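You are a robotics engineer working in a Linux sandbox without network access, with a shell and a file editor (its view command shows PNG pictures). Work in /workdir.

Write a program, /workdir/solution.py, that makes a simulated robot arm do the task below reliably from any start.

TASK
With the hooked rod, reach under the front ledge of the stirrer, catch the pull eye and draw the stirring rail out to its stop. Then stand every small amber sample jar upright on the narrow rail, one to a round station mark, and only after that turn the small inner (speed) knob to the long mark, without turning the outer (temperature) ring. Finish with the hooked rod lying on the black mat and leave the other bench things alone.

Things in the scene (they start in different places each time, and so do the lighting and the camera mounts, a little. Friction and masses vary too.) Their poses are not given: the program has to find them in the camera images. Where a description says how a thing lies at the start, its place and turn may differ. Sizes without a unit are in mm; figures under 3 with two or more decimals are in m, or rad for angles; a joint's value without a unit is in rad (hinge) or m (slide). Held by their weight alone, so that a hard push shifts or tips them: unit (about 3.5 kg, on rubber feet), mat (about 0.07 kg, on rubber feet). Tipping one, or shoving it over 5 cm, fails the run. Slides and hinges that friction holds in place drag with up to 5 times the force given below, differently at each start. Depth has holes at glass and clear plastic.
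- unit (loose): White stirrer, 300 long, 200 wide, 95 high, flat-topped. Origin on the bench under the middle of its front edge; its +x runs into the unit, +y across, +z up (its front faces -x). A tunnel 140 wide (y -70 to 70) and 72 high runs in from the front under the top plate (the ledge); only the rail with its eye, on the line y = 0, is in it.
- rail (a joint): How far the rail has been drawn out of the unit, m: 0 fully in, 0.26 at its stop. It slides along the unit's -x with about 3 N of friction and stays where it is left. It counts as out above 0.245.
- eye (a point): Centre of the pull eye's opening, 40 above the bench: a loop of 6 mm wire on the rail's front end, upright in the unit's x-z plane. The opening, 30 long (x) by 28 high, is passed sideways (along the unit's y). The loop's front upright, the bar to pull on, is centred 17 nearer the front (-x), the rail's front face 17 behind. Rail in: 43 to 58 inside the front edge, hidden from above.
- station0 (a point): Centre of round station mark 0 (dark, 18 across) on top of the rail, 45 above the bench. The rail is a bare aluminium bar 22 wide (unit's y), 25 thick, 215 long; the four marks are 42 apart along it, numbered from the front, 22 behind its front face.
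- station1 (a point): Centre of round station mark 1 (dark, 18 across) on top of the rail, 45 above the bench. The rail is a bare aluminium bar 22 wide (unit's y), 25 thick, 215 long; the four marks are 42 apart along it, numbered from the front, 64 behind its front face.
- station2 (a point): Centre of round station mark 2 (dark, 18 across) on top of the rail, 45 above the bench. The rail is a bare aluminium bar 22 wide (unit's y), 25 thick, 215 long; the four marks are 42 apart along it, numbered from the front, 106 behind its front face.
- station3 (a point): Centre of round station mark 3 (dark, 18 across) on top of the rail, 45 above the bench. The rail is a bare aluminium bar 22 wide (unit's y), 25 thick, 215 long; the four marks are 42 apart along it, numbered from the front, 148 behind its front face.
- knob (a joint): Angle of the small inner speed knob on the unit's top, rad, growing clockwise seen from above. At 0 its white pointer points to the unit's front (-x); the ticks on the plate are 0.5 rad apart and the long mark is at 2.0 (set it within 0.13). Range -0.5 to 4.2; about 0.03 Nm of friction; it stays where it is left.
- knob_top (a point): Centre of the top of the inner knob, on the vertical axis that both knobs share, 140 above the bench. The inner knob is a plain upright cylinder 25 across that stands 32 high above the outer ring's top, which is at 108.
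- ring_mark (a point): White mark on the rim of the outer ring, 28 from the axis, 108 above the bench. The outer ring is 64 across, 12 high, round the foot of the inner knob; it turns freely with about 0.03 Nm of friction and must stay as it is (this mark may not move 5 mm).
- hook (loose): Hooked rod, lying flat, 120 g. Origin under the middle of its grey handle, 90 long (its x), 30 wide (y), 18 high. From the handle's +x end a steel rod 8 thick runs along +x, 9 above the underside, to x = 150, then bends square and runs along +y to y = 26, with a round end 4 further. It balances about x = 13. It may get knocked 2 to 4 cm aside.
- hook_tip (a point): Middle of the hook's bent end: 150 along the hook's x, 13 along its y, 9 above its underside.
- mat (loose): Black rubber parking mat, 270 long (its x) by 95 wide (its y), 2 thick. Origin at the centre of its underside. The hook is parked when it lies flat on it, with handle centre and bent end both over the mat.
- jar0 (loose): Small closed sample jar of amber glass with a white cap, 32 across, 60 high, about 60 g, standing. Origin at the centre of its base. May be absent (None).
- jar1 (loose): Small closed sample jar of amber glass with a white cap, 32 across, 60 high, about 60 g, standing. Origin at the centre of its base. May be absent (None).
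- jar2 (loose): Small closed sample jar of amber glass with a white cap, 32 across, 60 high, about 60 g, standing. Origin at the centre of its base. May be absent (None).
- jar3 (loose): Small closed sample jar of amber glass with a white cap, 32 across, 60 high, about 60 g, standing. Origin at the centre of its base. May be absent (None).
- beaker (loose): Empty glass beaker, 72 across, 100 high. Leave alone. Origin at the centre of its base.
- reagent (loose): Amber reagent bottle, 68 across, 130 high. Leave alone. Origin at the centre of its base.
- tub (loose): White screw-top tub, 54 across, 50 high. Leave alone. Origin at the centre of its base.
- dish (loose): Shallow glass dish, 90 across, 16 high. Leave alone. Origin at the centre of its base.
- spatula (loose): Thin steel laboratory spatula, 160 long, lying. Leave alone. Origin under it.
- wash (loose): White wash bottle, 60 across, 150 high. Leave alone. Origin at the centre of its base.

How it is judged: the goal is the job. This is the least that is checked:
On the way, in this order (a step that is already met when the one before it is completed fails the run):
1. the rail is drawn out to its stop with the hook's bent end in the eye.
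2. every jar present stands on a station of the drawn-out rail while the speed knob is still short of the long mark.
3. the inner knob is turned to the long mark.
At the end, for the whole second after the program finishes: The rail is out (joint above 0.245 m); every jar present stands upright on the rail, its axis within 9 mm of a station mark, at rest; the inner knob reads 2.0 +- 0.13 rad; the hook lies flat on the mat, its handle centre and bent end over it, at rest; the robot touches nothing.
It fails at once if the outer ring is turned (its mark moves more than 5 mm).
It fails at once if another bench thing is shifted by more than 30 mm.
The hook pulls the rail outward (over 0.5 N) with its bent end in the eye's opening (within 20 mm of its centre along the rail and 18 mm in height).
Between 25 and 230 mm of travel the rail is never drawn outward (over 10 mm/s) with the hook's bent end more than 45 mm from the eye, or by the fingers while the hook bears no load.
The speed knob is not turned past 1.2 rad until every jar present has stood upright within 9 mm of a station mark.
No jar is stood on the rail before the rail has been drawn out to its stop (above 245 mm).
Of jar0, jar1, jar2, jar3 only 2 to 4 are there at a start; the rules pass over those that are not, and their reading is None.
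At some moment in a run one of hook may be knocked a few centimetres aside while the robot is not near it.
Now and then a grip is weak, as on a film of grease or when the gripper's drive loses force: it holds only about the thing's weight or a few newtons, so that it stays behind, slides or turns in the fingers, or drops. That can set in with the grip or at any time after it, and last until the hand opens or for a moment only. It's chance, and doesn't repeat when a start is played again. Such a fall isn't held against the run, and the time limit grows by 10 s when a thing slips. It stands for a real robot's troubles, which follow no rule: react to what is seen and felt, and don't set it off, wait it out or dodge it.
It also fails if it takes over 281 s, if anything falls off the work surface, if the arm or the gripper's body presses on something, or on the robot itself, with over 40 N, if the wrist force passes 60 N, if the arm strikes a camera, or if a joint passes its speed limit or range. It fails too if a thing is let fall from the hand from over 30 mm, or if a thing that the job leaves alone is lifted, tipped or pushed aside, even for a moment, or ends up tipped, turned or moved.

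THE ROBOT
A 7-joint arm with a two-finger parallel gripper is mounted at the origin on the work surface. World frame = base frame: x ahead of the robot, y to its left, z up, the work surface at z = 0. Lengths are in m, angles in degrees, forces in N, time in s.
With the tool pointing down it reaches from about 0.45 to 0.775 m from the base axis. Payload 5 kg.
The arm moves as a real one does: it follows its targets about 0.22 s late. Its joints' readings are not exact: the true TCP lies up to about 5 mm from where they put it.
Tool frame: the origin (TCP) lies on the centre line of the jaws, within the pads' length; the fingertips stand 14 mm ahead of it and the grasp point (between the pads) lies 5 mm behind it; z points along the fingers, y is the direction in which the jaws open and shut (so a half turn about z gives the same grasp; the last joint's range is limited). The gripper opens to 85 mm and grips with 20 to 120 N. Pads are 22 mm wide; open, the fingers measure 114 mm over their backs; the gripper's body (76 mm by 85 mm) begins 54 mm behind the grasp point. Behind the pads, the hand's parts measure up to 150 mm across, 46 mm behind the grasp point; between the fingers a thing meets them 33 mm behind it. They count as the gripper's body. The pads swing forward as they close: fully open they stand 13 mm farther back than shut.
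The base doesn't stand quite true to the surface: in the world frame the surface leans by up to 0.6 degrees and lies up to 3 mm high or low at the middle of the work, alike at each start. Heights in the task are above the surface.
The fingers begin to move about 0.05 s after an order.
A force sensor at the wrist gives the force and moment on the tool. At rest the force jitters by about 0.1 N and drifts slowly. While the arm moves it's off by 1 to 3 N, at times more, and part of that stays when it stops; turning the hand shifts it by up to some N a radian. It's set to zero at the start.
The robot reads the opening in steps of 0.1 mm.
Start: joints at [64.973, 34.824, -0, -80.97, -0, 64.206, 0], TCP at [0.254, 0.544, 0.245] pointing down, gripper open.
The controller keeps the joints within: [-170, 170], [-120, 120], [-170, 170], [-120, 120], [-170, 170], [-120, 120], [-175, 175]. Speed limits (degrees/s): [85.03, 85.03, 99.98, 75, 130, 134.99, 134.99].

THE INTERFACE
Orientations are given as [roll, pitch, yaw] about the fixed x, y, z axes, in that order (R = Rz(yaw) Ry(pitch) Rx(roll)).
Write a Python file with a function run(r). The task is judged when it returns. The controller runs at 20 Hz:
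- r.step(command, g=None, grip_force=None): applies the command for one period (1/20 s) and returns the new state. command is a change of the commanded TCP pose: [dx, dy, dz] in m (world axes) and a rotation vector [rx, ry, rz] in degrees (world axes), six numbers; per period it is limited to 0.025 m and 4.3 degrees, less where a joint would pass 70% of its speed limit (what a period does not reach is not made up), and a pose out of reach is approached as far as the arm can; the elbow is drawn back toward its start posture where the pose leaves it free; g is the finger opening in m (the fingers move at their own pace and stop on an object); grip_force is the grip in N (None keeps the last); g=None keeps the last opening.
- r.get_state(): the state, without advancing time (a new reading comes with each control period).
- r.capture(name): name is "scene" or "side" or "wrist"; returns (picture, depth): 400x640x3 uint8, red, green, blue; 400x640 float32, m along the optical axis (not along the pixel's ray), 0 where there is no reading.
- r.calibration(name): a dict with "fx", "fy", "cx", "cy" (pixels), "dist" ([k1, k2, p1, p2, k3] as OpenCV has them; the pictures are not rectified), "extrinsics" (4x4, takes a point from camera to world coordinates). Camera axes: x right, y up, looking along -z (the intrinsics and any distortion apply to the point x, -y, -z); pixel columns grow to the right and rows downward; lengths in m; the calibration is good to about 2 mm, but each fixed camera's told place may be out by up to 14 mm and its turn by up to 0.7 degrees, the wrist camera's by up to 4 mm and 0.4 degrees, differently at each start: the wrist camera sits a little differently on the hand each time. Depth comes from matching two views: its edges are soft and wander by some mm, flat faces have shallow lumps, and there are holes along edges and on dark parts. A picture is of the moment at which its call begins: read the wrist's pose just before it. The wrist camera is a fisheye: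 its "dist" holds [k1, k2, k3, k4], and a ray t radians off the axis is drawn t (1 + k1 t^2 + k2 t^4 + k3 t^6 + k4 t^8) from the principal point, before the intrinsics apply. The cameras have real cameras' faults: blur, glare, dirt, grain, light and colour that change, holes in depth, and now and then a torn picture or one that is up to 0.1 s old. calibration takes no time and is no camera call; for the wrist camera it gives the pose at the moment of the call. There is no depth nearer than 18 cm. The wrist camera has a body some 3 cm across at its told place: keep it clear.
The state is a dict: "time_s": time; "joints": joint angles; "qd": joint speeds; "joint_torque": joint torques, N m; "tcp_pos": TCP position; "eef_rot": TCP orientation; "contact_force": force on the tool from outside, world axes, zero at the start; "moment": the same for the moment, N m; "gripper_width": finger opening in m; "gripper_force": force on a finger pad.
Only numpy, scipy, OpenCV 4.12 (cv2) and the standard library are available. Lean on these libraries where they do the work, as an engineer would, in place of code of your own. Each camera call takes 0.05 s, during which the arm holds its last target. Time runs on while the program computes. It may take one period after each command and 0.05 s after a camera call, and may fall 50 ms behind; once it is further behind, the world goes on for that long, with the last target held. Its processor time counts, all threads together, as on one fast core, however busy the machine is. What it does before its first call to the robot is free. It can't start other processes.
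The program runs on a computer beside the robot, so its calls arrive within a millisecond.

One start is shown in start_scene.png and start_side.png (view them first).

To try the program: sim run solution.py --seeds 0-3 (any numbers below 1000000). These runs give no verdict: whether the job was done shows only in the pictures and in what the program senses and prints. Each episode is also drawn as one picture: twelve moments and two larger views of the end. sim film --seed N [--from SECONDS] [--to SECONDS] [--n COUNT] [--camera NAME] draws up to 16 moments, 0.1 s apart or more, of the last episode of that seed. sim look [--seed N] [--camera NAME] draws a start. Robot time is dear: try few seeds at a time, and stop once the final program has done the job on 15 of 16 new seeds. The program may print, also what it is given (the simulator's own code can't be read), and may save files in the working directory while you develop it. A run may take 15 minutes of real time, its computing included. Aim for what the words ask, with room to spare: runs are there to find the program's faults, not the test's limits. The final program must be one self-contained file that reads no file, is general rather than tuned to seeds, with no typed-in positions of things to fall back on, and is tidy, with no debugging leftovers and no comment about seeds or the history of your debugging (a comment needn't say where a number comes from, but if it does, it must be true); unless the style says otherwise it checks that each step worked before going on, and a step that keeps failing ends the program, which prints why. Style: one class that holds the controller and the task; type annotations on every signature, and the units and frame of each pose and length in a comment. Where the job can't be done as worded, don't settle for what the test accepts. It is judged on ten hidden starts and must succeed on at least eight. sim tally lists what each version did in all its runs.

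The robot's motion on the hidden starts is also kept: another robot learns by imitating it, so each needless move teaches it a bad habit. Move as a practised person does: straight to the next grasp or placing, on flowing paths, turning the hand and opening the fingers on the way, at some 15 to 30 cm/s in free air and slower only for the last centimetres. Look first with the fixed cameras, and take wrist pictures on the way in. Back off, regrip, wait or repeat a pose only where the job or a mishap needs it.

View /workdir/start_scene.png

View /workdir/start_side.png

```bash
cd /workdir; ls -la; sim --help; sim run --help; sim look --help; sim film --help; nproc; python3 -c "import cv2, scipy, numpy; print(cv2.__version__, scipy.__version__, numpy.__version__)"; python3 -c "import matplotlib"
```

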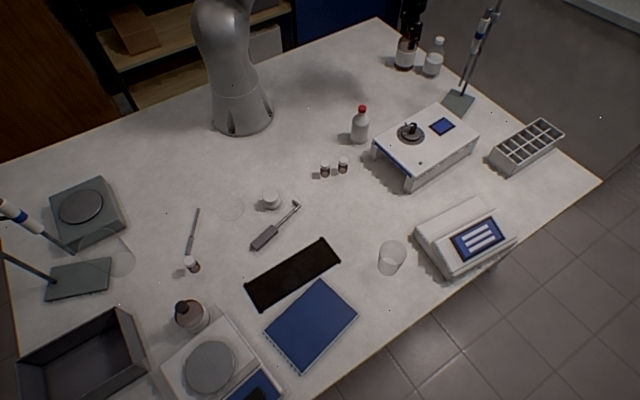

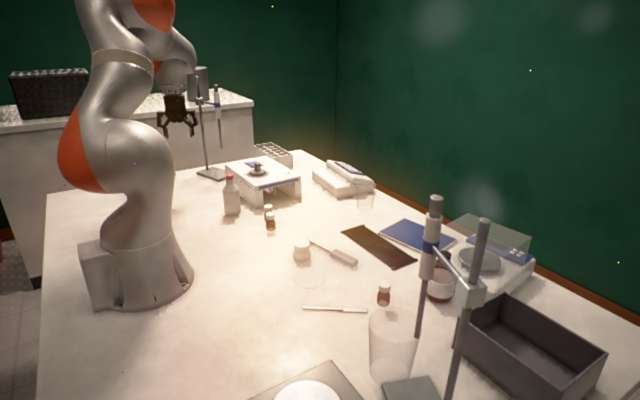

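```text
total 600
drwxr-xr-x  3 agent agent   4096 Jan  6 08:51 .
drwxr-xr-x 23 root  root    4096 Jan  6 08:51 ..
drwxr-xr-x  2 agent agent   4096 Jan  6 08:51 pics
-rw-r--r--  1 agent agent 335817 Jan  1  1970 start_scene.png
-rw-r--r--  1 agent agent 265248 Jan  1  1970 start_side.png
usage: sim [-h] {run,look,film,tally} ...

positional arguments:
  {run,look,film,tally}

options:
  -h, --help            show this help message and exit
usage: sim run [-h] [--seeds SEEDS] [--film] program

positional arguments:
  program

options:
  -h, --help     show this help message and exit
  --seeds SEEDS
  --film
usage: sim look [-h] [--seed SEED] [--camera CAMERA]

options:
  -h, --help       show this help message and exit
  --seed SEED
  --camera CAMERA
usage: sim film [-h] [--seed SEED] [--from START] [--to STOP] [--n N]
                [--camera CAMERA]

options:
  -h, --help       show this help message and exit
  --seed SEED
  --from START
  --to STOP
  --n N
  --camera CAMERA
4
4.12.0 1.16.1 2.3.5
Traceback (most recent call last):
  File "<string>", line 1, in <module>
    import matplotlib
ModuleNotFoundError: No module named 'matplotlib'
```

```bash
cd /workdir; mkdir -p data; cat > grab.py <<'E'
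import numpy as np, pickle, time, os, glob
def run(r):
    s=r.get_state(); print(s)
    out={'state':s}
    for n in ('scene','side','wrist'):
        c=r.calibration(n)
        out[n]=(c,[r.capture(n) for _ in range(3)])
        print(n,c)
    k=len(glob.glob('/workdir/data/g*.pkl'))
    pickle.dump(out,open('/workdir/data/g%d.pkl'%k,'wb'))
E
time sim run grab.py --seeds 0-0; ls data pics; sim look --seed 1; sim tally
```

```text
seed 0: ran (1.75 s)
  peaks (forces smoothed over 0.04 s; joint_speed as a share of its limit): {'wrist_N': 0.02, 'joint_speed': 0.0}
  printed:
    {'time_s': 0.0, 'joints': array([ 6.49733105e+01,  3.48243319e+01,  1.82581192e-04, -8.09703413e+01,
           -9.96554544e-06,  6.42054616e+01,  1.78138098e-04]), 'qd': array([-0.07003938, -0.04501981, -0.07755821,  0.01254902,  0.05956815,
            0.15034959,  0.01052858]), 'joint_torque': array([ 3.71361303e-01, -5.81061141e+01, -3.43210649e-01,  2.38788239e+01,
           -6.27461220e-01,  1.03243986e-02,  1.31913380e-02]), 'tcp_pos': array([0.25381808, 0.54365741, 0.24532188]), 'eef_rot': array([-1.79999905e+02,  1.34906569e-04,  6.49732866e+01]), 'contact_force': array([0., 0., 0.]), 'moment': array([-0.00142449, -0.00092141, -0.00214265]), 'gripper_force': 0.0, 'gripper_width': 0.085426}
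    scene {'fx': 355.35555555555555, 'fy': 355.35555555555555, 'cx': 319.5, 'cy': 199.5, 'dist': array([-0.05,  0.06,  0.  ,  0.  ,  0.  ]), 'extrinsics': array([[ 0.60065205, -0.67873108,  0.42254141,  0.97767562],
           [ 0.79950281,  0.50758346, -0.32117641, -0.32075369],
           [ 0.00351738,  0.53073831,  0.84752845,  0.97027028],
           [ 0.        ,  0.        ,  0.        ,  1.        ]])}
    side {'fx': 391.58, 'fy': 391.13, 'cx': 319.92, 'cy': 198.51, 'dist': array([-0.05389,  0.05909, -0.00084,  0.00067, -0.01916]), 'extrinsics': array([[ 0.84489717,  0.20268609, -0.49504255, -0.06869721],
           [-0.53485052,  0.33591414, -0.7753042 , -1.00005694],
           [ 0.00914841,  0.91982609,  0.39221967,  0.60215668],
           [ 0.        ,  0.        ,  0.        ,  1.        ]])}
    wrist {'fx': 419.3, 'fy': 419.0, 'cx': 319.5, 'cy': 199.5, 'dist': array([-0.012,  0.   ,  0.   ,  0.   ]), 'extrinsics': array([[ 0.90657845,  0.40634394,  0.11401805,  0.26512544],
           [-0.42203478,  0.87192101,  0.24827486,  0.61428611],
           [ 0.00147025, -0.27320022,  0.96195607,  0.37264898],
           [ 0.        ,  0.        ,  0.        ,  1.        ]])}
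1 run
data:
g0.pkl

pics:
picture: /workdir/pics/look_1.png
version 1, grab.py: 1 runs, on seeds 0; peak wrist force 0 N, highest fall 0 mm, largest shift of a thing to be left alone 0 mm
The program as it stands hasn't run.

real	0m9.605s
user	0m0.049s
sys	0m0.008s
```

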